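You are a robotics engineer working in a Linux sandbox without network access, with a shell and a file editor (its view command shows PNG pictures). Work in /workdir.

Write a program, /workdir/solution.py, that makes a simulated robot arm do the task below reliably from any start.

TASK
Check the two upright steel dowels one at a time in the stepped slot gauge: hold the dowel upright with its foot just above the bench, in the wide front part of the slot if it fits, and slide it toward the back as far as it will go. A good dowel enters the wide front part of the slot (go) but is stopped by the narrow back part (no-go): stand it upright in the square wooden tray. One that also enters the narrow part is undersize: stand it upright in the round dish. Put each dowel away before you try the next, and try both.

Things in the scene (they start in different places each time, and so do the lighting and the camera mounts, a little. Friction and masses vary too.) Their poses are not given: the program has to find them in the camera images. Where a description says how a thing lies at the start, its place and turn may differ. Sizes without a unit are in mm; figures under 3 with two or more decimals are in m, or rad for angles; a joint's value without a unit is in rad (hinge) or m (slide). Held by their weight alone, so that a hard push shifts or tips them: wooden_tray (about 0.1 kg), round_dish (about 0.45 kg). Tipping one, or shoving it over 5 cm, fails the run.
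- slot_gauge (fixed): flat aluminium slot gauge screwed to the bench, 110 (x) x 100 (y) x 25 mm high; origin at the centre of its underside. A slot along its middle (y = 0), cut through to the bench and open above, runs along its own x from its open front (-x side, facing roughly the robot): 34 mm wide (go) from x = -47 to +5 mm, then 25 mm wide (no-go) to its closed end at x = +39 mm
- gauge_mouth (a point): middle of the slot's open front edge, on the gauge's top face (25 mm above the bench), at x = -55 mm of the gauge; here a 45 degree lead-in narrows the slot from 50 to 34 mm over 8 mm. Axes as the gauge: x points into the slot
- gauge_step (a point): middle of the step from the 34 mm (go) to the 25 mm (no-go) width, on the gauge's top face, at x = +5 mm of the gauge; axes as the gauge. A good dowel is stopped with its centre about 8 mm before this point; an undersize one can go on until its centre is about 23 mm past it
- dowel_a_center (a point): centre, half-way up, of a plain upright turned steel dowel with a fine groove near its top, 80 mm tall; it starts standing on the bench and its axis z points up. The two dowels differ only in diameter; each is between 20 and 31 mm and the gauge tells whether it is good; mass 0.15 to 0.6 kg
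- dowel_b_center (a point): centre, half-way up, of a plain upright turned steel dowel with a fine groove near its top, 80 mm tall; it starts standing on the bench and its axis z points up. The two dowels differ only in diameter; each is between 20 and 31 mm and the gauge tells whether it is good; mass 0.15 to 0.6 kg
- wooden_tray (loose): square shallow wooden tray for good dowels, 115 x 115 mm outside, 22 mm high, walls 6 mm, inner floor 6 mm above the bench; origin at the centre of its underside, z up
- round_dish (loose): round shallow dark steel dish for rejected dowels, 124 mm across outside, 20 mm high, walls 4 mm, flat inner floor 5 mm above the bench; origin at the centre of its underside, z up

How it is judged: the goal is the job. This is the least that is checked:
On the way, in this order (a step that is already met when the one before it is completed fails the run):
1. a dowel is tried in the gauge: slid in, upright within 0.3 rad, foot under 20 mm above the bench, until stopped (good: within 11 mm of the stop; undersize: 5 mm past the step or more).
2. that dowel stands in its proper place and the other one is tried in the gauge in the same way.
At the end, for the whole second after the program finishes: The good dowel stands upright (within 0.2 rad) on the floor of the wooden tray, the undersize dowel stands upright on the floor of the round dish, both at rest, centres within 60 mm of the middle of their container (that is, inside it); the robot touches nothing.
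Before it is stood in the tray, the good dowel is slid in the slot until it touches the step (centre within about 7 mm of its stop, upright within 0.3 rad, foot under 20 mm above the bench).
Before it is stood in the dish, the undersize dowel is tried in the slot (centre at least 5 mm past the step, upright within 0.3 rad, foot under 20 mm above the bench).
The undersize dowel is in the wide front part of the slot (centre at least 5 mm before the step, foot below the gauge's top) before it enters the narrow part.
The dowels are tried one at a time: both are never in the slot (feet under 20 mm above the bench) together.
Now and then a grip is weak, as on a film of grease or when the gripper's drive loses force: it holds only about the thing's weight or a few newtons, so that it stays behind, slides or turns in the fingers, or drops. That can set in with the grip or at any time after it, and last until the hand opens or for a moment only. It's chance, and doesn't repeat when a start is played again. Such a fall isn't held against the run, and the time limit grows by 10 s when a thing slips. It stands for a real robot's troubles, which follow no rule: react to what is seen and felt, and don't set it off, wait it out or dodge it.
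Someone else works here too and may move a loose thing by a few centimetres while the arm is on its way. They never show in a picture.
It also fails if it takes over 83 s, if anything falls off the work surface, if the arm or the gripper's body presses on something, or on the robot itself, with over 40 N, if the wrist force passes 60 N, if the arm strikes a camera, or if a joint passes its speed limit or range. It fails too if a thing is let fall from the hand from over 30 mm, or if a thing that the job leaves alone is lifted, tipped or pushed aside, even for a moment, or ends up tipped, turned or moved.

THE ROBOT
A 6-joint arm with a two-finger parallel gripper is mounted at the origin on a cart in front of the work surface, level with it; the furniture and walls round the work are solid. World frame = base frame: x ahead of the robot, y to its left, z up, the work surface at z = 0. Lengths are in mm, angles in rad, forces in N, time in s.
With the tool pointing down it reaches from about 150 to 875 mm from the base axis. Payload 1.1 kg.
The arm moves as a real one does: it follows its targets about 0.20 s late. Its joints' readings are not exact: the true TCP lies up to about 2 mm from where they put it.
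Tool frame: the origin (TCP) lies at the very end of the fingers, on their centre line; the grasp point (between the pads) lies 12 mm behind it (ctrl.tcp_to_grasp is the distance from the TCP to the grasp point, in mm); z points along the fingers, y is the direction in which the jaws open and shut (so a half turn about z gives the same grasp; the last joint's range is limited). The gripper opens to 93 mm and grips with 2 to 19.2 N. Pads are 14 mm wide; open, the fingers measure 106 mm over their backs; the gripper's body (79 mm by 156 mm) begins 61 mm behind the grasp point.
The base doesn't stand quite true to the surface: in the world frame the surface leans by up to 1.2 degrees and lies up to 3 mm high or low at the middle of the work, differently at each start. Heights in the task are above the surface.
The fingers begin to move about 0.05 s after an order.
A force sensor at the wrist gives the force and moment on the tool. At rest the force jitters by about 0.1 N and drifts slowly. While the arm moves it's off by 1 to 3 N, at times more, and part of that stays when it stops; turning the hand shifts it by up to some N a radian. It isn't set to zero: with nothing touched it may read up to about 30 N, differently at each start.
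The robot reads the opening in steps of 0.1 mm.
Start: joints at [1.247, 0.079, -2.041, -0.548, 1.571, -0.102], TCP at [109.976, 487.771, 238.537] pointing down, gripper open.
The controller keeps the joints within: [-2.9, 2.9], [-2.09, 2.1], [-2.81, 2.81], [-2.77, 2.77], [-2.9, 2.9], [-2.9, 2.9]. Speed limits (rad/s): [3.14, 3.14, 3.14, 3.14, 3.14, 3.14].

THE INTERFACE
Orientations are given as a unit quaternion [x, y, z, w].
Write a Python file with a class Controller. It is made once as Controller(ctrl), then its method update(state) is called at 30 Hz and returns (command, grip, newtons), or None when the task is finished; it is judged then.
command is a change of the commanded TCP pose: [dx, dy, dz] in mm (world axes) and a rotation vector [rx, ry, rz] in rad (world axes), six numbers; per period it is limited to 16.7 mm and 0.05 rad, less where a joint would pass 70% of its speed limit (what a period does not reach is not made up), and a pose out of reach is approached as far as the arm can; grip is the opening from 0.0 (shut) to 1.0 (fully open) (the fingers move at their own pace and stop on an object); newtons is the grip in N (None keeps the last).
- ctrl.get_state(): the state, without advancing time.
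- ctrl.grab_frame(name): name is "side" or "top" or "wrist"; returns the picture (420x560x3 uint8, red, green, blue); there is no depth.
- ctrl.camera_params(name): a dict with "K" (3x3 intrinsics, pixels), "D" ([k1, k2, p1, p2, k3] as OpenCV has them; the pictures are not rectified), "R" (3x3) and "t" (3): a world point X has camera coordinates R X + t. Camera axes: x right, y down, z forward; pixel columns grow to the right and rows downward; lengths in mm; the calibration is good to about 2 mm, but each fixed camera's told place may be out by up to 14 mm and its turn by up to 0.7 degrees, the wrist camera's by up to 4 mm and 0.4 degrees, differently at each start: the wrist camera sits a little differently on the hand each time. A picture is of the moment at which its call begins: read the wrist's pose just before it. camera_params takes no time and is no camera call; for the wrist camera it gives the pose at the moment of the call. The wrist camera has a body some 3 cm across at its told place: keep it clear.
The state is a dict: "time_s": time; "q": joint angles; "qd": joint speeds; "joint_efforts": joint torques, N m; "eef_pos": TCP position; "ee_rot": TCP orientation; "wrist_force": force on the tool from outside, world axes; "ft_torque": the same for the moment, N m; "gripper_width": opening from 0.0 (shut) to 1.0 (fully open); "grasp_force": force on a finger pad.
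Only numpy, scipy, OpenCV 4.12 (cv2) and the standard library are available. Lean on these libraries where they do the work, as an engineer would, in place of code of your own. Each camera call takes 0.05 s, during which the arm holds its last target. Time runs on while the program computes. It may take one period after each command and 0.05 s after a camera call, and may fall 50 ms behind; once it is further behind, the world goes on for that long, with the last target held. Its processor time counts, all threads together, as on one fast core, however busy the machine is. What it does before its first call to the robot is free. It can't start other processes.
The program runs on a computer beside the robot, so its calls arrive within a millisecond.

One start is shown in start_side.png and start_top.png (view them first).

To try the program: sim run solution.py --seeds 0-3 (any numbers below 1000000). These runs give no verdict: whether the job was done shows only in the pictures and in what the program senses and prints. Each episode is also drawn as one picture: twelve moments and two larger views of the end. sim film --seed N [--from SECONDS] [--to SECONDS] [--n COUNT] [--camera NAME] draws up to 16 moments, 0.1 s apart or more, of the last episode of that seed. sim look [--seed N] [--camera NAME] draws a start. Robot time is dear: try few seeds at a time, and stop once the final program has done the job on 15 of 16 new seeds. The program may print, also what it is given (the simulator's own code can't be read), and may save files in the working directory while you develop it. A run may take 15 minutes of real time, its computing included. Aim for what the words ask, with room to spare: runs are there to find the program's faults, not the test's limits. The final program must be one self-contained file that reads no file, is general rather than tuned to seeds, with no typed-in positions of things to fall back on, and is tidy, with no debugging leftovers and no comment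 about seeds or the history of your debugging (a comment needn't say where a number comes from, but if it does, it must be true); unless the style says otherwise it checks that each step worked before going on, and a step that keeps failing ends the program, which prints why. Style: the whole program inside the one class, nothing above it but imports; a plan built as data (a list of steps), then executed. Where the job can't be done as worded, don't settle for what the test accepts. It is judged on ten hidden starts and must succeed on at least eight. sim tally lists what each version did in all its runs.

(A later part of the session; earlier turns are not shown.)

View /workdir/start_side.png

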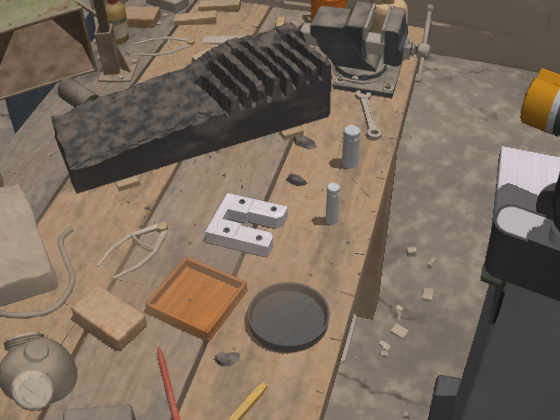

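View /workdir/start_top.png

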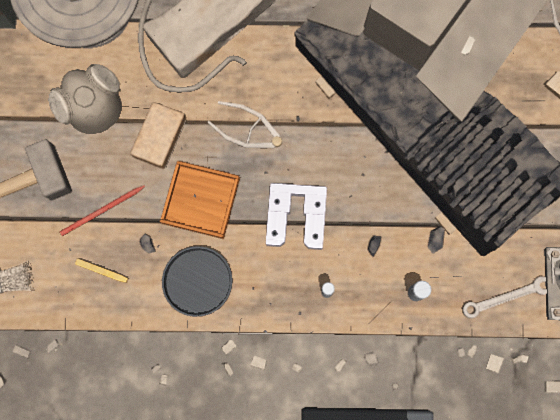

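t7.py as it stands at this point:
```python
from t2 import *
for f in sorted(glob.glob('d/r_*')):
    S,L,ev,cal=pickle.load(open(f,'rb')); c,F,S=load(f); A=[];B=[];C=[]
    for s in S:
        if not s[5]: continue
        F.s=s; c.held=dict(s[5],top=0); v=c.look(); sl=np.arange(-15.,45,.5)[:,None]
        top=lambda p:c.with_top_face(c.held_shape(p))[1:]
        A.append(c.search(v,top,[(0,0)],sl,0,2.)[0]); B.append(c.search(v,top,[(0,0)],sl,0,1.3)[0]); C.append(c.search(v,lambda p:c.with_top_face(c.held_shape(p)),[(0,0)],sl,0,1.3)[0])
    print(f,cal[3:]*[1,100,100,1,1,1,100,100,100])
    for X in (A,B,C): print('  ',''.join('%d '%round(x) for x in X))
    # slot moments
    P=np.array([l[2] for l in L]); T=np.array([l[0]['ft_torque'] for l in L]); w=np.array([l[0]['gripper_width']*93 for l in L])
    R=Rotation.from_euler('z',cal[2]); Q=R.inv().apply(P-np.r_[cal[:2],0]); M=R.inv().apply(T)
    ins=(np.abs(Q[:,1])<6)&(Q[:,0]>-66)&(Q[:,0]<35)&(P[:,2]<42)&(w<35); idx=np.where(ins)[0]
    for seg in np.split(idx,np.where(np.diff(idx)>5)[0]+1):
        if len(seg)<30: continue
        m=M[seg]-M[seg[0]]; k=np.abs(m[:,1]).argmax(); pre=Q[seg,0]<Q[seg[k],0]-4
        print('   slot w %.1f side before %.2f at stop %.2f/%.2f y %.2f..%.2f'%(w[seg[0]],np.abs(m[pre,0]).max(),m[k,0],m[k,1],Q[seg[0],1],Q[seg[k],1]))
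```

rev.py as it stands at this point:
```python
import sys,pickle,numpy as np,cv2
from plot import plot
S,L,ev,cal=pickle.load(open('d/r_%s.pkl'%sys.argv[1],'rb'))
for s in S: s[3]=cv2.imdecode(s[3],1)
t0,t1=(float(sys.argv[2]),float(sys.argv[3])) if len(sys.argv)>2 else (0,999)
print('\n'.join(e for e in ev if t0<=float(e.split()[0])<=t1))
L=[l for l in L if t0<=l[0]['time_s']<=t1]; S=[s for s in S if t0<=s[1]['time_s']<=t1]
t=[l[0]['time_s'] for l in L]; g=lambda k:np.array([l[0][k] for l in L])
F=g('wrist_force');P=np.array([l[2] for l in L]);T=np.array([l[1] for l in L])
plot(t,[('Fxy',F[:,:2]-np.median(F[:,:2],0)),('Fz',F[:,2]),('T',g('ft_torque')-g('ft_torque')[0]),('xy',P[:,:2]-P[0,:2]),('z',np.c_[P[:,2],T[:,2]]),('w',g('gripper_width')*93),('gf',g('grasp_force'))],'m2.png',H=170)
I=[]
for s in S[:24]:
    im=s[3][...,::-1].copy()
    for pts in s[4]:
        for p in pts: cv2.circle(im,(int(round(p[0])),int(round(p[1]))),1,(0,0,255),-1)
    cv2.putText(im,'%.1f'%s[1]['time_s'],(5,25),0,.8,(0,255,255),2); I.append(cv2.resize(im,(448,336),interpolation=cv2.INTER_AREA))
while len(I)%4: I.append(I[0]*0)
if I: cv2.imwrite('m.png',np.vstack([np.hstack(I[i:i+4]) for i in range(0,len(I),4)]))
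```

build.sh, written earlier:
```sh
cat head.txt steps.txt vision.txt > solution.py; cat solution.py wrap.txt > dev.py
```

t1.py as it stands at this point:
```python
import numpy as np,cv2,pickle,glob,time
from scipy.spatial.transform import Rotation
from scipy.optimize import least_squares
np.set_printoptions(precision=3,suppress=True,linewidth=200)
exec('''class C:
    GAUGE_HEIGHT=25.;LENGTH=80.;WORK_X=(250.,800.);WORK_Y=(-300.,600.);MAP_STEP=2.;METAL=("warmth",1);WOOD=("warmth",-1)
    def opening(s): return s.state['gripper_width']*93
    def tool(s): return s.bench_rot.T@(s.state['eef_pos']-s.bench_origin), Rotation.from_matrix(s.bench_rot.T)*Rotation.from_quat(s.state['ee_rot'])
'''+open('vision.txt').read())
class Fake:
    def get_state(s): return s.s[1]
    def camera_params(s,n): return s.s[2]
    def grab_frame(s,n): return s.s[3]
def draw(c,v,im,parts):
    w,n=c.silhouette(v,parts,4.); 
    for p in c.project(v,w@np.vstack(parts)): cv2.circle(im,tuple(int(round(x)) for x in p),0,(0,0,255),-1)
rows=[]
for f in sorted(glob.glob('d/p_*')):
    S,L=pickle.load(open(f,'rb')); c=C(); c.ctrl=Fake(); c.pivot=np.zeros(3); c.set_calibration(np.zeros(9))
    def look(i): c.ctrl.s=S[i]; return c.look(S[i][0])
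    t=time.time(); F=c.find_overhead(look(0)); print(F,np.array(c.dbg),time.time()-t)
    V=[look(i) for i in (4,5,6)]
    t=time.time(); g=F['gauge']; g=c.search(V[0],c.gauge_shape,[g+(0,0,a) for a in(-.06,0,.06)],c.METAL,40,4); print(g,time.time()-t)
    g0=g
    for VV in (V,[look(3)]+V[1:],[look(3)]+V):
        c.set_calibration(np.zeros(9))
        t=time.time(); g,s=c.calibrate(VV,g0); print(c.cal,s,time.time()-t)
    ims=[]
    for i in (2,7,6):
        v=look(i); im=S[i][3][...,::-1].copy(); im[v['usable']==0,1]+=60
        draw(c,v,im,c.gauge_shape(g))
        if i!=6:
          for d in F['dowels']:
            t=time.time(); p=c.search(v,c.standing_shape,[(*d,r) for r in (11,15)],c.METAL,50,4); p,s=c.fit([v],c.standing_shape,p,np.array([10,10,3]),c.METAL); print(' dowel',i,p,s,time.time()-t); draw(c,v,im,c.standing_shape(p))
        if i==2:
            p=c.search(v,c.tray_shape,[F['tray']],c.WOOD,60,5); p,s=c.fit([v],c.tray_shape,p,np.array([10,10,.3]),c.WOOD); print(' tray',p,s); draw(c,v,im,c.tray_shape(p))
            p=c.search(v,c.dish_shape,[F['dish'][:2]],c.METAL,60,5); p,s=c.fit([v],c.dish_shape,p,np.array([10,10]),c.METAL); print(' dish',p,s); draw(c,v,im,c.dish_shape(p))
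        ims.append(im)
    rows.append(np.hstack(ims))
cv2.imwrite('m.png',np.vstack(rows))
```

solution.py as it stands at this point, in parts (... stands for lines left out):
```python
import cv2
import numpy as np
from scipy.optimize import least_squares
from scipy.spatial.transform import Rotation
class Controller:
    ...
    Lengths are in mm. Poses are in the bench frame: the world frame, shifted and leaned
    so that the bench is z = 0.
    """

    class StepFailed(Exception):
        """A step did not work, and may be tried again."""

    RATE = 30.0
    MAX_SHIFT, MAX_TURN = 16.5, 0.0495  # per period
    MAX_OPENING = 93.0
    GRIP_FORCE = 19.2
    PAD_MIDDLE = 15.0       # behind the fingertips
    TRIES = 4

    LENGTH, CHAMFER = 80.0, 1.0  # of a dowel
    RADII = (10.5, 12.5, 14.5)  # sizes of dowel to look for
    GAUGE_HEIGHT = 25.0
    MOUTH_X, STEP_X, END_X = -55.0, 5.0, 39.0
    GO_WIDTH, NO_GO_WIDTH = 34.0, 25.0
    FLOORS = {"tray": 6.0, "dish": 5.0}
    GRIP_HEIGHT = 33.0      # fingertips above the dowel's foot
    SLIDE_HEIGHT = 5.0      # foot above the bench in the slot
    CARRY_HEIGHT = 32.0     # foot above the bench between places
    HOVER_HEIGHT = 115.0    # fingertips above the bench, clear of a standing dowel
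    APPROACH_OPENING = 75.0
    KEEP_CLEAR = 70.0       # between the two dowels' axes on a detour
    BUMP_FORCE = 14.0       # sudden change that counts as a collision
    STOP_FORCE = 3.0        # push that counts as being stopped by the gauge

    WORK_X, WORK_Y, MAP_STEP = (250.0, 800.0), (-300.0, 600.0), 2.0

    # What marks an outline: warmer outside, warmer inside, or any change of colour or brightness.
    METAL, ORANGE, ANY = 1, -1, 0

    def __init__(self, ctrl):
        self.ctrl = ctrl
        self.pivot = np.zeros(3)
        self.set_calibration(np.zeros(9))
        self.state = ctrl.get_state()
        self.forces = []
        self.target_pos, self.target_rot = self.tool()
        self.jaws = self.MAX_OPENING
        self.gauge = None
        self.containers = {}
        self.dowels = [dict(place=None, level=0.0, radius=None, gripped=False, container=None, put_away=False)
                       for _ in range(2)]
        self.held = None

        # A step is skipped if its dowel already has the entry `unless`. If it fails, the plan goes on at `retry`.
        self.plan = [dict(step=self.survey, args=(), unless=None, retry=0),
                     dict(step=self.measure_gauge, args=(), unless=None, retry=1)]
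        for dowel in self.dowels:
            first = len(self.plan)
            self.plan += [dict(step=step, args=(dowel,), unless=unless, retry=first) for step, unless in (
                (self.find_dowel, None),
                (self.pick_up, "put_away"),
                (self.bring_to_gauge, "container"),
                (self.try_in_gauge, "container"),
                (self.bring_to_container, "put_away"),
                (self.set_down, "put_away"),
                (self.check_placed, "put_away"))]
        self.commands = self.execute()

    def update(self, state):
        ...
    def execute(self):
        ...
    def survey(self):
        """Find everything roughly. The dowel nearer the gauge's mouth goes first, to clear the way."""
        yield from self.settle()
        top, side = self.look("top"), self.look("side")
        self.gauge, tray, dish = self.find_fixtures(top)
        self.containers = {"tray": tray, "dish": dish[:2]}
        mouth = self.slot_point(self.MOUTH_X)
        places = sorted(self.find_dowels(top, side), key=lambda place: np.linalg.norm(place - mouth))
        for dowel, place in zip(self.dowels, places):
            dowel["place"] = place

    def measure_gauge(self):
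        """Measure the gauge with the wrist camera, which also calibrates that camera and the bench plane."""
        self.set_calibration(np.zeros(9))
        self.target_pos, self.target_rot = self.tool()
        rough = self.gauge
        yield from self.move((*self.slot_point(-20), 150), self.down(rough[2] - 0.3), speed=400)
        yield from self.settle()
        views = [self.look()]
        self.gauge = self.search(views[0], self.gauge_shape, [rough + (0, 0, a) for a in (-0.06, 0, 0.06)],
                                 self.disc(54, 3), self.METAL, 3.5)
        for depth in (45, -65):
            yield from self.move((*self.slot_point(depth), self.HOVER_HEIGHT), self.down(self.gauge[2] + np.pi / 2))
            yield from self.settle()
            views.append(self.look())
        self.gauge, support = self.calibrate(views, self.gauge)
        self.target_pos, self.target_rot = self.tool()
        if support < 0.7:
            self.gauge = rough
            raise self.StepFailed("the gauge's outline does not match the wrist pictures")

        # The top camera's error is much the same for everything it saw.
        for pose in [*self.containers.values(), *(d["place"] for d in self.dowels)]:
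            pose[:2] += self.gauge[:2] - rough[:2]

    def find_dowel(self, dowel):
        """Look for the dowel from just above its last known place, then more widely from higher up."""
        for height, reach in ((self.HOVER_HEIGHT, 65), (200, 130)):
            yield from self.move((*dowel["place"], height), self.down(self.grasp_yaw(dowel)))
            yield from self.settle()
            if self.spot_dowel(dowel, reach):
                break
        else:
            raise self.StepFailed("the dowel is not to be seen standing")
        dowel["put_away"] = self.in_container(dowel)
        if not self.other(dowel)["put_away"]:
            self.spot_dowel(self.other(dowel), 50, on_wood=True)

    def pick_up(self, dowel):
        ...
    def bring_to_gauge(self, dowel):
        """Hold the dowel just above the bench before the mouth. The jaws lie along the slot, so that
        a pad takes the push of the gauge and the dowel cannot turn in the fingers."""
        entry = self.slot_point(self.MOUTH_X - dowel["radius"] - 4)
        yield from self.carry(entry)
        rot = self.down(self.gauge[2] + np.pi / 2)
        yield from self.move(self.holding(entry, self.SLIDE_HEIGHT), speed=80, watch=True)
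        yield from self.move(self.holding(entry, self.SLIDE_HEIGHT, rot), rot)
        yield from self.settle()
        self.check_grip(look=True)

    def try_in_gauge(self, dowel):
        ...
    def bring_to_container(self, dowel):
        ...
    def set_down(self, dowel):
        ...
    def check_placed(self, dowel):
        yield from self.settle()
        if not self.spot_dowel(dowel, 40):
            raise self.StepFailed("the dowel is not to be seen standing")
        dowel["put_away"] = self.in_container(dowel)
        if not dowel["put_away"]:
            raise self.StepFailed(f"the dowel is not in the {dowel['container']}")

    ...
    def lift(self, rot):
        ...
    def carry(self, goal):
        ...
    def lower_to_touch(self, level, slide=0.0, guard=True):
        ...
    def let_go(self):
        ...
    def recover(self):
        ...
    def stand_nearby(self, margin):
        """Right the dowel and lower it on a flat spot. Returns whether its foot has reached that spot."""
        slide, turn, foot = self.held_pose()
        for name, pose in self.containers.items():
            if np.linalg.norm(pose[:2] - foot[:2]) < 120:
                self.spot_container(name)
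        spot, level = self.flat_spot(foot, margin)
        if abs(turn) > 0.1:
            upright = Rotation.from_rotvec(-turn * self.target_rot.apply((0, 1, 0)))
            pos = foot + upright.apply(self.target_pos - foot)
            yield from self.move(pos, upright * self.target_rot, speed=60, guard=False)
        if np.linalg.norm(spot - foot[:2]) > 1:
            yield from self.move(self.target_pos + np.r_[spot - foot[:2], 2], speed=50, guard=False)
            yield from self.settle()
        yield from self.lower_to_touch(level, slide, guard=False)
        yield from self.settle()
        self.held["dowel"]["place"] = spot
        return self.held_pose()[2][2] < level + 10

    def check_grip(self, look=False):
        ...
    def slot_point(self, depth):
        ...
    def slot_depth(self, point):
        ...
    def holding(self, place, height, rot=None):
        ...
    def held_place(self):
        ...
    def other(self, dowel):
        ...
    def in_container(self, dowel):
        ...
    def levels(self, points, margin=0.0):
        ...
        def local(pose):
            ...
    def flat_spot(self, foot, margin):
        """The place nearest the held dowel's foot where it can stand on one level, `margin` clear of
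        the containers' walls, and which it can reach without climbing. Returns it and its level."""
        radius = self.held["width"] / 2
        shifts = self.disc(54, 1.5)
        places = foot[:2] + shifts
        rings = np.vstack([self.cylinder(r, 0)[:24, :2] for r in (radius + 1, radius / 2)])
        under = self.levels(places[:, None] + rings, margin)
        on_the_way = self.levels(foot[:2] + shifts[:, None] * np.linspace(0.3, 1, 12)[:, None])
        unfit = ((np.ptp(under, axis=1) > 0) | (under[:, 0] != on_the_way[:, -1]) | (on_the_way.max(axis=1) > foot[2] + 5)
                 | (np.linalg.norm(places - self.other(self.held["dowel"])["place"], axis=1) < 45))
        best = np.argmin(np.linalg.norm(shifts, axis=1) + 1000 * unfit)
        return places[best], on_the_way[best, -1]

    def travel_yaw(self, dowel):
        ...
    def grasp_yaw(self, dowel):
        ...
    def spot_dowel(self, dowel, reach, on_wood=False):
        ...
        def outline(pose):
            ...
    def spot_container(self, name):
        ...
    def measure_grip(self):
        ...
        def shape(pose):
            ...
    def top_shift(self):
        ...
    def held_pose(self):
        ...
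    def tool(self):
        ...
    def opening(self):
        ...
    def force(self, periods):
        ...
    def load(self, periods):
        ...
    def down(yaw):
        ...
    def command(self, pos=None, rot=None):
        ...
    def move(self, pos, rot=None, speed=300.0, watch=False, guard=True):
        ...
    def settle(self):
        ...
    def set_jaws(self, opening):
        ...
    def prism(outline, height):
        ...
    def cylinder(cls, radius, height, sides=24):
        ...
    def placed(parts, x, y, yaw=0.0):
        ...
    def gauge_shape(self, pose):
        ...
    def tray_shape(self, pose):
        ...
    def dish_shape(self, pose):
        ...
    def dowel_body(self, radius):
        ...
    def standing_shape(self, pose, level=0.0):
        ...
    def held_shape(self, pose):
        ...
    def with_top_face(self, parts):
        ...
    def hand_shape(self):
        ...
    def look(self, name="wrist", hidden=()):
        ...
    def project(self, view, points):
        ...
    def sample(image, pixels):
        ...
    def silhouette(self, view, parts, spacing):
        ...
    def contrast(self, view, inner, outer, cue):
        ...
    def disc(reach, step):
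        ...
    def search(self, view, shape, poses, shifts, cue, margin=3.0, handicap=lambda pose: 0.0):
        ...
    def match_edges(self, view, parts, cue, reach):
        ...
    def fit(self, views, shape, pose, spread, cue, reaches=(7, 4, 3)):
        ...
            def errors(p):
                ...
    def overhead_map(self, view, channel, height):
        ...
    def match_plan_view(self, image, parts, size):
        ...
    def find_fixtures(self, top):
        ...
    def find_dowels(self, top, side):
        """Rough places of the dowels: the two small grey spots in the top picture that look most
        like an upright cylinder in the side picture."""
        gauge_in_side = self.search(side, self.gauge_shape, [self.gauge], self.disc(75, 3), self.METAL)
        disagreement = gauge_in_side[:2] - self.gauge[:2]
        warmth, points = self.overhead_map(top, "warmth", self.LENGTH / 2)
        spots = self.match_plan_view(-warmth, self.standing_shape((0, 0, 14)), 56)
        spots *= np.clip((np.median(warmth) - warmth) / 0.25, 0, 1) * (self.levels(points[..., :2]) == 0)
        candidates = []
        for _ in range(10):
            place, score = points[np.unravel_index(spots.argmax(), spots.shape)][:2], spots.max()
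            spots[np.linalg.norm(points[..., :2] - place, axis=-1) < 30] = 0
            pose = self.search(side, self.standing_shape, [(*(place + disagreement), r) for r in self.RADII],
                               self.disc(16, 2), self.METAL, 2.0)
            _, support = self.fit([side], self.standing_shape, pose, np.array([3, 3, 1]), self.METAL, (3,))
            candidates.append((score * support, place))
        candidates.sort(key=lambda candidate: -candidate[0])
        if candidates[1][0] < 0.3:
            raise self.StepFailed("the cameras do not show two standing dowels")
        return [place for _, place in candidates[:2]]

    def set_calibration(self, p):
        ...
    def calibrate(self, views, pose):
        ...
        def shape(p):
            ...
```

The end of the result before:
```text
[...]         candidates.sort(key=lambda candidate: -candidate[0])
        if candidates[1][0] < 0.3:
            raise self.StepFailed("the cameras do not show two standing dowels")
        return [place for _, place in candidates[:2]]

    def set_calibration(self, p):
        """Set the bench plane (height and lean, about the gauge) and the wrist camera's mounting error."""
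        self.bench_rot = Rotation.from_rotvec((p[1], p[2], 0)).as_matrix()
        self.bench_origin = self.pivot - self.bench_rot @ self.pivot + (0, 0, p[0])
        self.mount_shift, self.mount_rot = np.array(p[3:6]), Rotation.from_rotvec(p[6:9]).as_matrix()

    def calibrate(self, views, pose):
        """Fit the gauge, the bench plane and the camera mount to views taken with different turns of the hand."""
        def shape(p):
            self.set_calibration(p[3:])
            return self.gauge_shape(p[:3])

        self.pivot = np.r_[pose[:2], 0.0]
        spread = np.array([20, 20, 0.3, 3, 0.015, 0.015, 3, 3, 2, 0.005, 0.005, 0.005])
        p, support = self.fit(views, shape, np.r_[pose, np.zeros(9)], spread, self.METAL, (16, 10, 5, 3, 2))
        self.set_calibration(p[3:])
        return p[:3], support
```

```bash
cd /workdir; python3 - <<'E'
s=open('head.txt').read()
a=s.index("    RATE = 30.0");b=s.index("    # What marks an outline")
s=s[:a]+'''    # The robot
    RATE = 30.0
    MAX_SHIFT, MAX_TURN = 16.5, 0.0495      # per period
    MAX_OPENING = 93.0
    GRIP_FORCE = 19.2
    PAD_MIDDLE = 15.0                       # behind the fingertips

    # The things
    LENGTH, CHAMFER = 80.0, 1.0             # of a dowel
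    RADII = (10.5, 12.5, 14.5)              # sizes of dowel to look for
    GAUGE_HEIGHT = 25.0
    MOUTH_X, STEP_X, END_X = -55.0, 5.0, 39.0
    GO_WIDTH, NO_GO_WIDTH = 34.0, 25.0
    FLOORS = {"tray": 6.0, "dish": 5.0}

    # The way of working
    GRIP_HEIGHT = 33.0                      # fingertips above the dowel's foot
    SLIDE_HEIGHT = 5.0                      # foot above the bench in the slot
    CARRY_HEIGHT = 32.0                     # foot above the bench between places
    HOVER_HEIGHT = 115.0                    # fingertips above the bench, clear of a standing dowel
    APPROACH_OPENING = 75.0
    KEEP_CLEAR = 70.0                       # between the two dowels' axes on a detour
    BUMP_FORCE = 14.0                       # sudden change that counts as a collision
    STOP_FORCE = 3.0                        # push that counts as being stopped by the gauge
    TRIES = 4

    # The area that is searched in the top picture, and the size of a cell of its map
    WORK_X, WORK_Y, MAP_STEP = (250.0, 800.0), (-300.0, 600.0), 2.0

'''+s[b:]
s=s.replace("# What marks an outline: warmer outside, warmer inside, or any change of colour or brightness.","# Cues for an outline: warmer outside, warmer inside, or any change of colour or brightness")
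open('head.txt','w').write(s)
s=open('steps.txt').read()
s=s.replace("a pad takes the push of the gauge and the dowel cannot turn in the fingers","a pad takes the push of the gauge, which would otherwise turn the dowel in the fingers")
s=s.replace('''        unfit = ((np.ptp(under, axis=1) > 0) | (under[:, 0] != on_the_way[:, -1]) | (on_the_way.max(axis=1) > foot[2] + 5)
''','''        unfit = ((under != on_the_way[:, -1:]).any(axis=1)
                 | (on_the_way.max(axis=1) > foot[2] + 5)
''')
open('steps.txt','w').write(s)
s=open('wrap.txt').read()
s=s.replace("                if hit: s.cage","                if hit and dur<0: s.weak=True; print('%.2f WEAK'%st['time_s'],s.inj.pop(0))\n                elif hit: s.cage")
s=s.replace("        if s.cage and r is not None","        if s.jaws>0: s.weak=False\n        if s.weak and r is not None: r=(r[0],r[1],2.0)\n        if s.cage and r is not None")
open('wrap.txt','w').write(s)
E
sh build.sh; awk 'length>120' solution.py; rm -f d/r_*
echo '[[[0,"wall",95,-1],[1,"out",60,-1]]]' > inject.json; sim run dev.py --seeds 23-24; rm inject.json; python3 t7.py | grep -v '^   -\?[0-9]'
```

```text
        seconds = max(np.pi / 2 * distance / speed, np.pi / 2 * angle / 1.45, np.sqrt(distance / 250), np.sqrt(angle / 2))
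seed 23: ran (80.94 s, 1.27 s of it while the program computed)
  peaks (forces smoothed over 0.04 s; joint_speed as a share of its limit): {'wrist_N': 6.31, 'joint_speed': 0.46}; upsets: ['dowel_a was moved 27 mm at 1.9 s']
  printed:
    inject [[0, 'wall', 95, -1], [1, 'out', 60, -1]]
    12.9 s: pick_up failed: the dowel has slid or turned in the fingers.
       pose (np.float64(30.0), np.float64(6.661338147750939e-16), array([478.855, 162.625,   2.275]))
       foot [478.855 162.625   2.275] spot (array([478.855, 162.625]), np.float64(0.0))
       pose (np.float64(31.0), np.float64(6.661338147750939e-16), array([478.568, 162.766,   0.293]))
    19.6 s: bring_to_gauge failed: the dowel has slid or turned in the fingers.
       pose (np.float64(6.0), np.float64(6.661338147750939e-16), array([497.223, 192.626,  27.532]))
       foot [497.223 192.626  27.532] spot (array([497.223, 192.626]), np.float64(0.0))
       pose (np.float64(5.0), np.float64(6.661338147750939e-16), array([497.672, 192.354,   0.107]))
    The 20.5 mm dowel stopped +23.4 mm from the step: it goes in the dish.
    39.07 WEAK [0, 'wall', 95, -1]
    39.1 s: bring_to_container failed: the grip has gone weak.
       pose (np.float64(1.0), np.float64(6.661338147750939e-16), array([601.235, 288.992,  31.895]))
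       foot [601.235 288.992  31.895] spot (array([601.235, 288.992]), np.float64(0.0))
       pose (np.float64(-1.0), np.float64(6.661338147750939e-16), array([601.205, 288.701,   1.254]))
    57.35 WEAK [1, 'out', 60, -1]
    57.4 s: bring_to_gauge failed: the grip has gone weak.
       pose (np.float64(33.5), np.float64(6.661338147750939e-16), array([462.67 ,  99.652,  -0.474]))
       foot [462.67   99.652  -0.474] spot (array([462.67 ,  99.652]), np.float64(0.0))
       pose (np.float64(30.5), np.float64(6.661338147750939e-16), array([462.3  ,  99.436,   1.995]))
    The 29.5 mm dowel stopped -8.5 mm from the step: it goes in the tray.
    Done: both dowels are tried and put away.
    key 135830
seed 24: ran (59.27 s, 2.0 s of it while the program computed)
  peaks (forces smoothed over 0.04 s; joint_speed as a share of its limit): {'wrist_N': 5.33, 'joint_speed': 0.46}; upsets: ['dowel_a was moved 35 mm at 2.1 s']
  printed:
    inject [[0, 'wall', 95, -1], [1, 'out', 60, -1]]
    The 20.5 mm dowel stopped +23.1 mm from the step: it goes in the dish.
    23.18 WEAK [0, 'wall', 95, -1]
    23.2 s: bring_to_container failed: the grip has gone weak.
       pose (np.float64(1.0), np.float64(0.0400000000000007), array([611.437, 244.768,  31.798]))
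       foot [611.437 244.768  31.798] spot (array([611.437, 244.768]), np.float64(0.0))
       pose (np.float64(1.0), np.float64(6.661338147750939e-16), array([609.569, 244.166,   1.496]))
    41.00 WEAK [1, 'out', 60, -1]
    41.1 s: bring_to_gauge failed: the grip has gone weak.
       pose (np.float64(21.0), np.float64(0.0400000000000007), array([496.317,  60.445,  12.911]))
       foot [496.317  60.445  12.911] spot (array([496.317,  60.445]), np.float64(0.0))
       pose (np.float64(18.0), np.float64(0.0400000000000007), array([494.766,  59.808,  14.262]))
       pose (np.float64(19.0), np.float64(0.0400000000000007), array([494.798,  59.693,  13.391]))
       foot [494.798  59.693  13.391] spot (array([494.798,  59.693]), np.float64(0.0))
       pose (np.float64(19.0), np.float64(0.0400000000000007), array([495.096,  59.875,  14.605]))
       pose (np.float64(19.0), np.float64(0.0400000000000007), array([495.166,  59.881,  14.795]))
       foot [495.166  59.881  14.795] spot (array([495.166,  59.881]), np.float64(0.0))
       pose (np.float64(19.0), np.float64(0.0400000000000007), array([495.972,  59.871,  15.756]))
    46.9 s: find_dowel failed: the dowel is not to be seen standing.
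    50.1 s: find_dowel failed: the dowel is not to be seen standing.
    53.2 s: find_dowel failed: the dowel is not to be seen standing.
    56.2 s: find_dowel failed: the dowel is not to be seen standing.
    Giving up: find_dowel failed 4 times, the last because the dowel is not to be seen standing.
    key 197730
seed 23 drawn, picture: /workdir/pics/film_59_23.png
seed 24 drawn, picture: /workdir/pics/film_59_24.png
2 run
d/r_135830.pkl [ 5.32 -0.83 -0.57  0.27  1.91 -2.22 -0.15  0.17 -0.5 ]
   slot w 20.5 side before 0.01 at stop -0.04/0.92 y 0.66..0.37
   slot w 29.5 side before 0.01 at stop -0.13/0.93 y -0.03..0.07
d/r_197730.pkl [ 1.4   0.56 -0.62 -3.3  -1.91 -0.87  0.3  -0.05 -0.77]
   slot w 20.5 side before 0.01 at stop -0.01/1.11 y 0.39..0.35
```

```bash
cd /workdir; python3 rev.py 197730 41 48
```

View /workdir/m.png

```text
45.8 fit outline [467.505  86.806  14.38 ] 0.37
45.8 fit <lambda> [522.341  41.257  14.38 ] 0.43
46.9 fit outline [448.97  103.053  14.379] 0.50
46.9 fit <lambda> [517.929  42.418  14.379] 0.39
```

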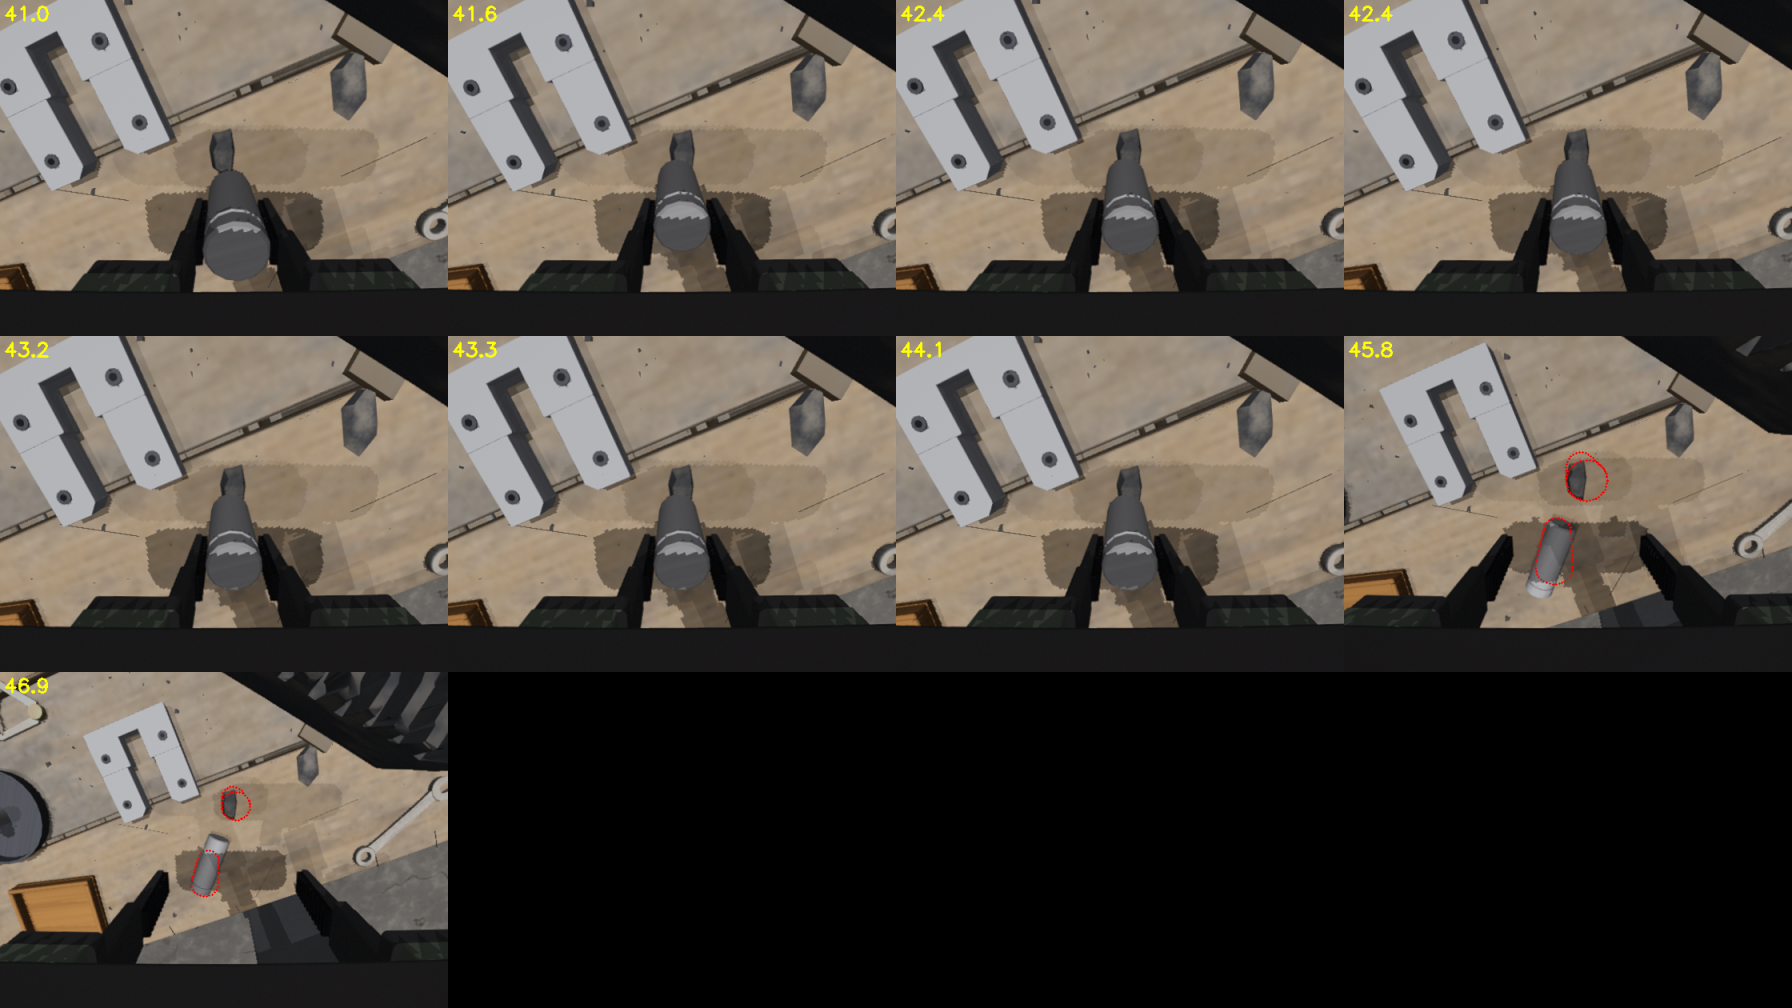

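```bash
cd /workdir; python3 - <<'E'
s=open('vision.txt').read()
s=s.replace('''like an upright cylinder in the side picture."""''','''like an upright cylinder in the side picture. The other spots are returned as clutter."""''')
s=s.replace("        return [place for _, place in candidates[:2]]","        places = [place for _, place in candidates]\n        return places[:2], places[2:]")
open('vision.txt','w').write(s)
s=open('steps.txt').read()
s=s.replace('''        places = sorted(self.find_dowels(top, side), key=lambda place: np.linalg.norm(place - mouth))
''','''        places, self.clutter = self.find_dowels(top, side)
        places.sort(key=lambda place: np.linalg.norm(place - mouth))
''')
s=s.replace("[*self.containers.values(), *(d","[*self.containers.values(), *self.clutter, *(d")
s=s.replace('''        return self.held_pose()[2][2] < level + 10
''','''        reached = self.held_pose()[2][2] < level + 8
        if not reached:
            self.clutter.append(spot)
        return reached
''')
s=s.replace('''        """The place nearest the held dowel's foot where it can stand on one level, `margin` clear of
        the containers' walls, and which it can reach without climbing. Returns it and its level."""''','''        """The place nearest the held dowel's foot where it can stand on one level, `margin` clear of
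        container walls and clutter, and which it can reach without climbing. Returns it and its level."""''')
s=s.replace('''        best = np.argmin(np.linalg.norm(shifts''','''        for lump in self.clutter:
            unfit |= np.linalg.norm(places - lump, axis=1) < self.CLUTTER_RADIUS + radius + margin
        best = np.argmin(np.linalg.norm(shifts''')
s=s.replace('''        seconds = max(np.pi / 2 * distance / speed, np.pi / 2 * angle / 1.45, np.sqrt(distance / 250), np.sqrt(angle / 2))
''','''        seconds = max(np.pi / 2 * distance / speed, np.pi / 2 * angle / 1.45,   # limits on speed
                      np.sqrt(distance / 250), np.sqrt(angle / 2))              # limits on acceleration
''')
s=s.replace('''        else:
            raise self.StepFailed("the dowel is not to be seen standing")''','''        else:
            raise self.StepFailed("the dowel is not to be seen standing; it may have toppled")''')
open('steps.txt','w').write(s)
s=open('head.txt').read()
s=s.replace("        self.containers = {}\n","        self.containers = {}\n        self.clutter = []\n")
s=s.replace("    BUMP_FORCE =","    CLUTTER_RADIUS = 14.0                   # taken for a small thing lying on the bench\n    BUMP_FORCE =")
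open('head.txt','w').write(s)
s=open('wrap.txt').read()
s=s.replace("print('   foot',foot,'spot',o)","print('   foot',foot,'spot',o,[c for c in s.clutter if np.linalg.norm(c-foot[:2])<80])")
open('wrap.txt','w').write(s)
E
sh build.sh; rm -f d/r_*
echo '[[[1,"out",60,-1]]]' > inject.json; sim run dev.py --seeds 24;echo '[[[1,"out",45,99]]]' > inject.json; sim run dev.py --seeds 24; rm inject.json
```

```text
seed 24: ran (63.45 s, 0.98 s of it while the program computed)
  peaks (forces smoothed over 0.04 s; joint_speed as a share of its limit): {'wrist_N': 5.67, 'joint_speed': 0.46}; upsets: ['dowel_a was moved 35 mm at 2.0 s']
  printed:
    inject [[1, 'out', 60, -1]]
    10.4 s: pick_up failed: the grip has gone weak.
       pose (np.float64(-1.0), np.float64(6.661338147750939e-16), array([461.842, 121.79 ,   1.071]))
       foot [461.842 121.79    1.071] spot (array([461.842, 121.79 ]), np.float64(0.0)) []
       pose (np.float64(-1.0), np.float64(6.661338147750939e-16), array([461.816, 121.78 ,   1.024]))
    The 20.5 mm dowel stopped +23.0 mm from the step: it goes in the dish.
    38.26 WEAK [1, 'out', 60, -1]
    38.3 s: bring_to_gauge failed: the grip has gone weak.
       pose (np.float64(21.5), np.float64(0.0400000000000007), array([496.329,  60.862,  12.339]))
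       foot [496.329  60.862  12.339] spot (array([484.329,  72.862]), np.float64(0.0)) [array([511.222,  47.608])]
       pose (np.float64(33.5), np.float64(6.661338147750939e-16), array([480.658,  73.497,   0.908]))
    The 29.5 mm dowel stopped -8.3 mm from the step: it goes in the tray.
    Done: both dowels are tried and put away.
    key 197730
seed 24 drawn, picture: /workdir/pics/film_60_24.png
1 run
seed 24: ran (58.12 s, 1.1 s of it while the program computed)
  peaks (forces smoothed over 0.04 s; joint_speed as a share of its limit): {'wrist_N': 6.86, 'joint_speed': 0.46}; upsets: ['dowel_a was moved 35 mm at 2.1 s']
  printed:
    inject [[1, 'out', 45, 99]]
    The 20.5 mm dowel stopped +23.1 mm from the step: it goes in the dish.
    33.46 INJECT [1, 'out', 45, 99]
    33.8 s: bring_to_gauge failed: the dowel has slid or turned in the fingers.
       pose (np.float64(33.5), np.float64(-0.0799999999999994), array([492.553,  71.293,   2.22 ]))
       foot [492.553  71.293   2.22 ] spot (array([486.553,  75.793]), np.float64(0.0)) [array([511.223,  47.609])]
       pose (np.float64(34.5), np.float64(-0.0799999999999994), array([483.981,  73.767,   1.495]))
    The 29.5 mm dowel stopped -8.3 mm from the step: it goes in the tray.
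    Done: both dowels are tried and put away.
    key 197730
seed 24 drawn, picture: /workdir/pics/film_61_24.png
1 run
```

```bash
cd /workdir; sim run solution.py --seeds 2000-2015 | tee final.txt | grep -v drawn; python3 - <<'E'
import cv2,numpy as np,re
F=re.findall(r'seed (\d+) drawn, picture: (\S+)',open('final.txt').read()); I=[]
for s,f in F:
    im=cv2.imread(f); a=im[450:675,900:1200][60:225,40:280]; b=im[675:,600:][100:340,100:400]
    im=np.hstack([cv2.resize(a,(349,240),interpolation=cv2.INTER_CUBIC),b]); cv2.putText(im,s,(5,20),0,.7,(0,255,255),2); I.append(im)
while len(I)%3: I.append(I[0]*0)
cv2.imwrite('m.png',np.vstack([np.hstack(I[i:i+3]) for i in range(0,len(I),3)])); print(len(F))
E
```

View /workdir/m.png

```text
seed 2000: ran (53.01 s, 0.29 s of it while the program computed)
  peaks (forces smoothed over 0.04 s; joint_speed as a share of its limit): {'wrist_N': 5.6, 'joint_speed': 0.46}; upsets: ['dowel_a was moved 18 mm at 1.8 s']
  printed:
    The 20.5 mm dowel stopped +23.4 mm from the step: it goes in the dish.
    The 29.5 mm dowel stopped -8.8 mm from the step: it goes in the tray.
    Done: both dowels are tried and put away.
seed 2001: ran (59.24 s, 0.34 s of it while the program computed)
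  peaks (forces smoothed over 0.04 s; joint_speed as a share of its limit): {'wrist_N': 7.48, 'joint_speed': 0.46}
  printed:
    The 20.5 mm dowel stopped +23.3 mm from the step: it goes in the dish.
    33.1 s: pick_up failed: the dowel has slid or turned in the fingers.
    The 29.5 mm dowel stopped -8.7 mm from the step: it goes in the tray.
    Done: both dowels are tried and put away.
seed 2002: ran (60.18 s, 0.28 s of it while the program computed)
  peaks (forces smoothed over 0.04 s; joint_speed as a share of its limit): {'wrist_N': 5.95, 'joint_speed': 0.47}
  printed:
    12.4 s: pick_up failed: the grip has gone weak.
    The 20.5 mm dowel stopped +23.5 mm from the step: it goes in the dish.
    The 29.5 mm dowel stopped -8.5 mm from the step: it goes in the tray.
    Done: both dowels are tried and put away.
seed 2003: ran (50.12 s, 0.35 s of it while the program computed)
  peaks (forces smoothed over 0.04 s; joint_speed as a share of its limit): {'wrist_N': 5.28, 'joint_speed': 0.45}
  printed:
    The 29.5 mm dowel stopped -8.4 mm from the step: it goes in the tray.
    The 20.5 mm dowel stopped +23.3 mm from the step: it goes in the dish.
    Done: both dowels are tried and put away.
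seed 2004: ran (52.72 s, 0.25 s of it while the program computed)
  peaks (forces smoothed over 0.04 s; joint_speed as a share of its limit): {'wrist_N': 4.61, 'joint_speed': 0.46}; upsets: ['dowel_a was moved 35 mm at 1.9 s']
  printed:
    The 20.5 mm dowel stopped +23.2 mm from the step: it goes in the dish.
    The 29.5 mm dowel stopped -8.6 mm from the step: it goes in the tray.
    Done: both dowels are tried and put away.
seed 2005: ran (52.2 s, 0.28 s of it while the program computed)
  peaks (forces smoothed over 0.04 s; joint_speed as a share of its limit): {'wrist_N': 5.05, 'joint_speed': 0.46}; upsets: ['dowel_a was moved 27 mm at 7.8 s']
  printed:
    The 29.5 mm dowel stopped -9.0 mm from the step: it goes in the tray.
    The 20.5 mm dowel stopped +23.4 mm from the step: it goes in the dish.
    Done: both dowels are tried and put away.
seed 2006: ran (50.53 s, 0.52 s of it while the program computed)
  peaks (forces smoothed over 0.04 s; joint_speed as a share of its limit): {'wrist_N': 5.82, 'joint_speed': 0.46}; upsets: ['dowel_a was moved 24 mm at 2.8 s']
  printed:
    The 29.5 mm dowel stopped -8.6 mm from the step: it goes in the tray.
    The 20.5 mm dowel stopped +23.4 mm from the step: it goes in the dish.
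    Done: both dowels are tried and put away.
seed 2007: ran (55.91 s, 0.44 s of it while the program computed)
  peaks (forces smoothed over 0.04 s; joint_speed as a share of its limit): {'wrist_N': 5.72, 'joint_speed': 0.46}; upsets: ['dowel_a was moved 34 mm at 8.2 s']
  printed:
    The 29.5 mm dowel stopped -8.5 mm from the step: it goes in the tray.
    The 20.5 mm dowel stopped +23.4 mm from the step: it goes in the dish.
    Done: both dowels are tried and put away.
seed 2008: ran (67.84 s, 0.12 s of it while the program computed)
  peaks (forces smoothed over 0.04 s; joint_speed as a share of its limit): {'wrist_N': 8.31, 'joint_speed': 0.46}
  printed:
    11.7 s: pick_up failed: the dowel has slid or turned in the fingers.
    The 20.5 mm dowel stopped +23.4 mm from the step: it goes in the dish.
    42.1 s: bring_to_gauge failed: the dowel has slid or turned in the fingers.
    The 29.5 mm dowel stopped -8.7 mm from the step: it goes in the tray.
    Done: both dowels are tried and put away.
seed 2009: ran (55.27 s, 0.22 s of it while the program computed)
  peaks (forces smoothed over 0.04 s; joint_speed as a share of its limit): {'wrist_N': 5.69, 'joint_speed': 0.46}; upsets: ['dowel_a was moved 31 mm at 8.0 s']
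  printed:
    The 29.5 mm dowel stopped -8.5 mm from the step: it goes in the tray.
    The 20.5 mm dowel stopped +23.5 mm from the step: it goes in the dish.
    Done: both dowels are tried and put away.
seed 2010: ran (53.99 s, 0.31 s of it while the program computed)
  peaks (forces smoothed over 0.04 s; joint_speed as a share of its limit): {'wrist_N': 5.83, 'joint_speed': 0.47}
  printed:
    The 29.5 mm dowel stopped -8.7 mm from the step: it goes in the tray.
    The 20.5 mm dowel stopped +23.1 mm from the step: it goes in the dish.
    Done: both dowels are tried and put away.
seed 2011: ran (54.94 s, 0.53 s of it while the program computed)
  peaks (forces smoothed over 0.04 s; joint_speed as a share of its limit): {'wrist_N': 5.54, 'joint_speed': 0.46}; upsets: ['dowel_a was moved 30 mm at 8.4 s']
  printed:
    The 29.5 mm dowel stopped -8.7 mm from the step: it goes in the tray.
    The 20.5 mm dowel stopped +23.4 mm from the step: it goes in the dish.
    Done: both dowels are tried and put away.
seed 2012: ran (60.39 s, 0.23 s of it while the program computed)
  peaks (forces smoothed over 0.04 s; joint_speed as a share of its limit): {'wrist_N': 9.46, 'joint_speed': 0.46}
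  printed:
    12.7 s: pick_up failed: the dowel has slid or turned in the fingers.
    The 20.5 mm dowel stopped +23.2 mm from the step: it goes in the dish.
    The 29.5 mm dowel stopped -8.8 mm from the step: it goes in the tray.
    Done: both dowels are tried and put away.
seed 2013: ran (51.48 s, 0.36 s of it while the program computed)
  peaks (forces smoothed over 0.04 s; joint_speed as a share of its limit): {'wrist_N': 6.03, 'joint_speed': 0.45}; upsets: ['dowel_a was moved 24 mm at 1.9 s']
  printed:
    The 20.5 mm dowel stopped +23.5 mm from the step: it goes in the dish.
    The 29.5 mm dowel stopped -8.6 mm from the step: it goes in the tray.
    Done: both dowels are tried and put away.
seed 2014: ran (51.74 s, 0.39 s of it while the program computed)
  peaks (forces smoothed over 0.04 s; joint_speed as a share of its limit): {'wrist_N': 6.88, 'joint_speed': 0.45}; upsets: ['dowel_a was moved 28 mm at 2.6 s']
  printed:
    The 29.5 mm dowel stopped -8.7 mm from the step: it goes in the tray.
    The 20.5 mm dowel stopped +23.4 mm from the step: it goes in the dish.
    Done: both dowels are tried and put away.
seed 2015: ran (55.42 s, 0.28 s of it while the program computed)
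  peaks (forces smoothed over 0.04 s; joint_speed as a share of its limit): {'wrist_N': 5.5, 'joint_speed': 0.46}; upsets: ['dowel_a was moved 31 mm at 6.7 s']
  printed:
    The 29.5 mm dowel stopped -8.5 mm from the step: it goes in the tray.
    The 20.5 mm dowel stopped +23.2 mm from the step: it goes in the dish.
    Done: both dowels are tried and put away.
16 run
16
```

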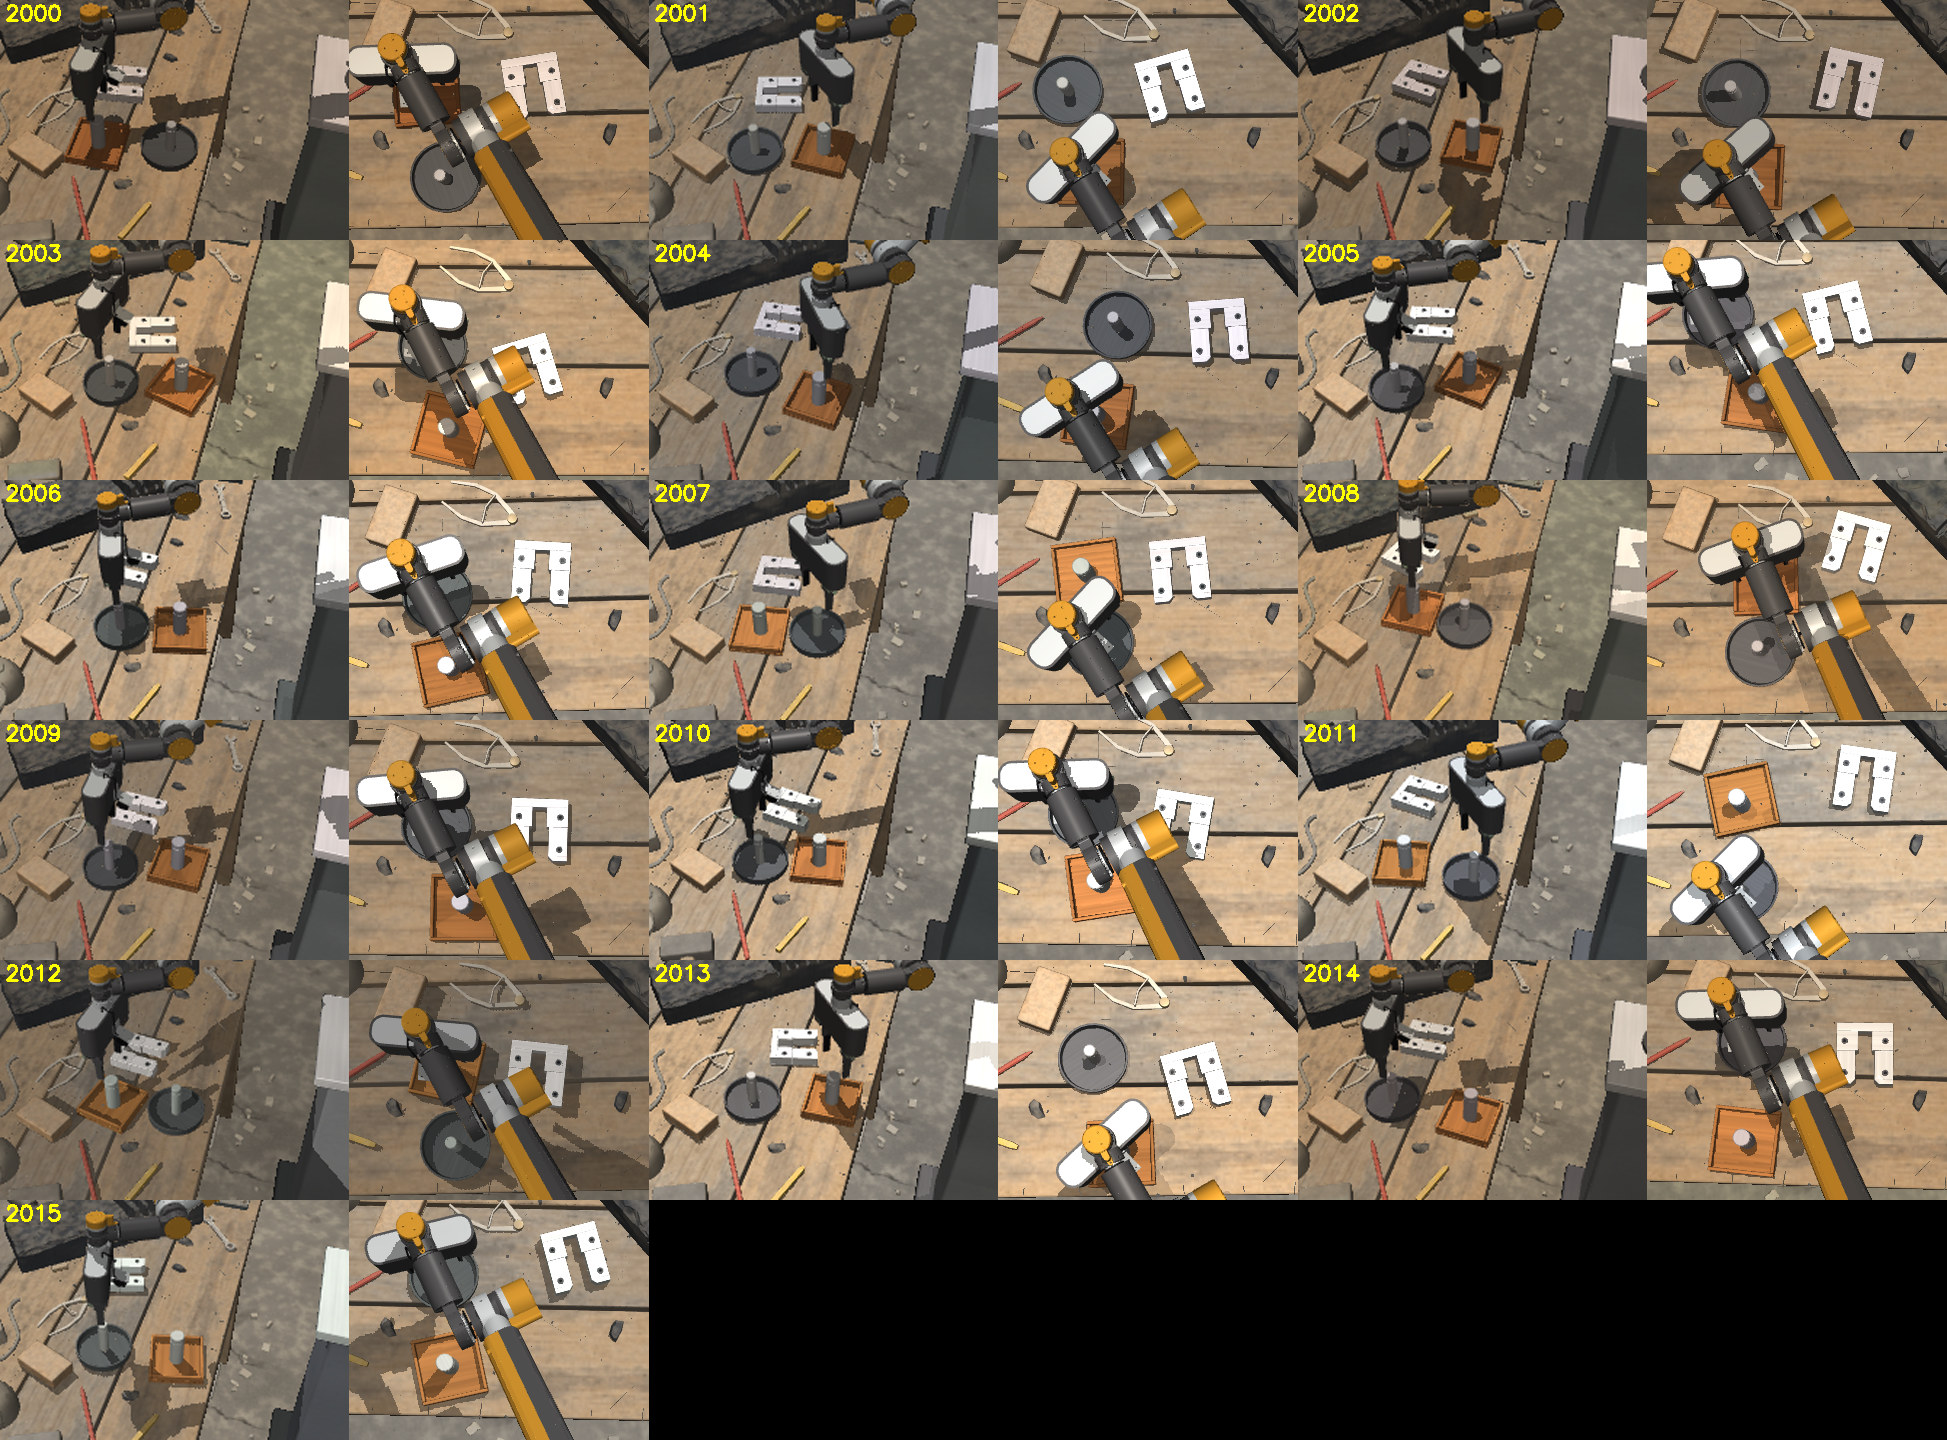

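```bash
cd /workdir; sim tally; grep -n "print(\|open(\|seed\|dbg" solution.py; awk 'length>120' solution.py; grep -n "^[a-z]" solution.py; wc -l solution.py; grep -c upsets final.txt; mkdir -p dev_files; mv *.txt t?.py probe.py snap.py plot.py rev.py v.py dev.py build.sh m*.png d dev_files/; ls
```

```text
version 1, probe.py: 1 runs, on seeds 0; peak wrist force 0 N, highest fall 0 mm, largest shift of a thing to be left alone 0 mm
version 2, probe.py: 3 runs, on seeds 0-2; peak wrist force 0 N, highest fall 0 mm, largest shift of a thing to be left alone 0 mm
version 3, dev.py: 3 runs, on seeds 0-2; peak wrist force 6 N, highest fall 0 mm, largest shift of a thing to be left alone 0 mm
version 4, dev.py: 6 runs, on seeds 2-7; peak wrist force 6 N, highest fall 0 mm, largest shift of a thing to be left alone 0 mm
version 5, dev.py: 8 runs, on seeds 8-15; peak wrist force 7 N, highest fall 0 mm, largest shift of a thing to be left alone 0 mm
version 6, dev.py: 3 runs, on seeds 16-18; peak wrist force 8 N, highest fall 0 mm, largest shift of a thing to be left alone 0 mm
version 7, snap.py: 24 runs, on seeds 100-123; peak wrist force 0 N, highest fall 0 mm, largest shift of a thing to be left alone 0 mm
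version 8, dev.py: 6 runs, on seeds 19-20,101,106,111,122; peak wrist force 11 N, highest fall 0 mm, largest shift of a thing to be left alone 0 mm
version 9, dev.py: 3 runs, on seeds 20-22; peak wrist force 6 N, highest fall 0 mm, largest shift of a thing to be left alone 0 mm
version 10, dev.py: 2 runs, on seeds 23-24; peak wrist force 6 N, highest fall 0 mm, largest shift of a thing to be left alone 0 mm
version 11, dev.py: 2 runs, on seeds 24; peak wrist force 7 N, highest fall 0 mm, largest shift of a thing to be left alone 0 mm
version 12, solution.py as it stands: 16 runs, on seeds 2000-2015; peak wrist force 10 N, highest fall 0 mm, largest shift of a thing to be left alone 0 mm
100:                print(f"{self.state['time_s']:.1f} s: {name} failed: {reason}.")
104:                    print(f"Giving up: {name} failed {self.TRIES} times, the last because {reason}.")
107:        print("Done: both dowels are tried and put away.")
229:        print(f"The {2 * radius:.1f} mm dowel stopped {depth - self.STEP_X:+.1f} mm from the step: "
1:import cv2
2:import numpy as np
3:from scipy.optimize import least_squares
4:from scipy.spatial.transform import Rotation
7:class Controller:
818 solution.py
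10
dev_files
pics
solution.py
start_side.png
start_top.png
```

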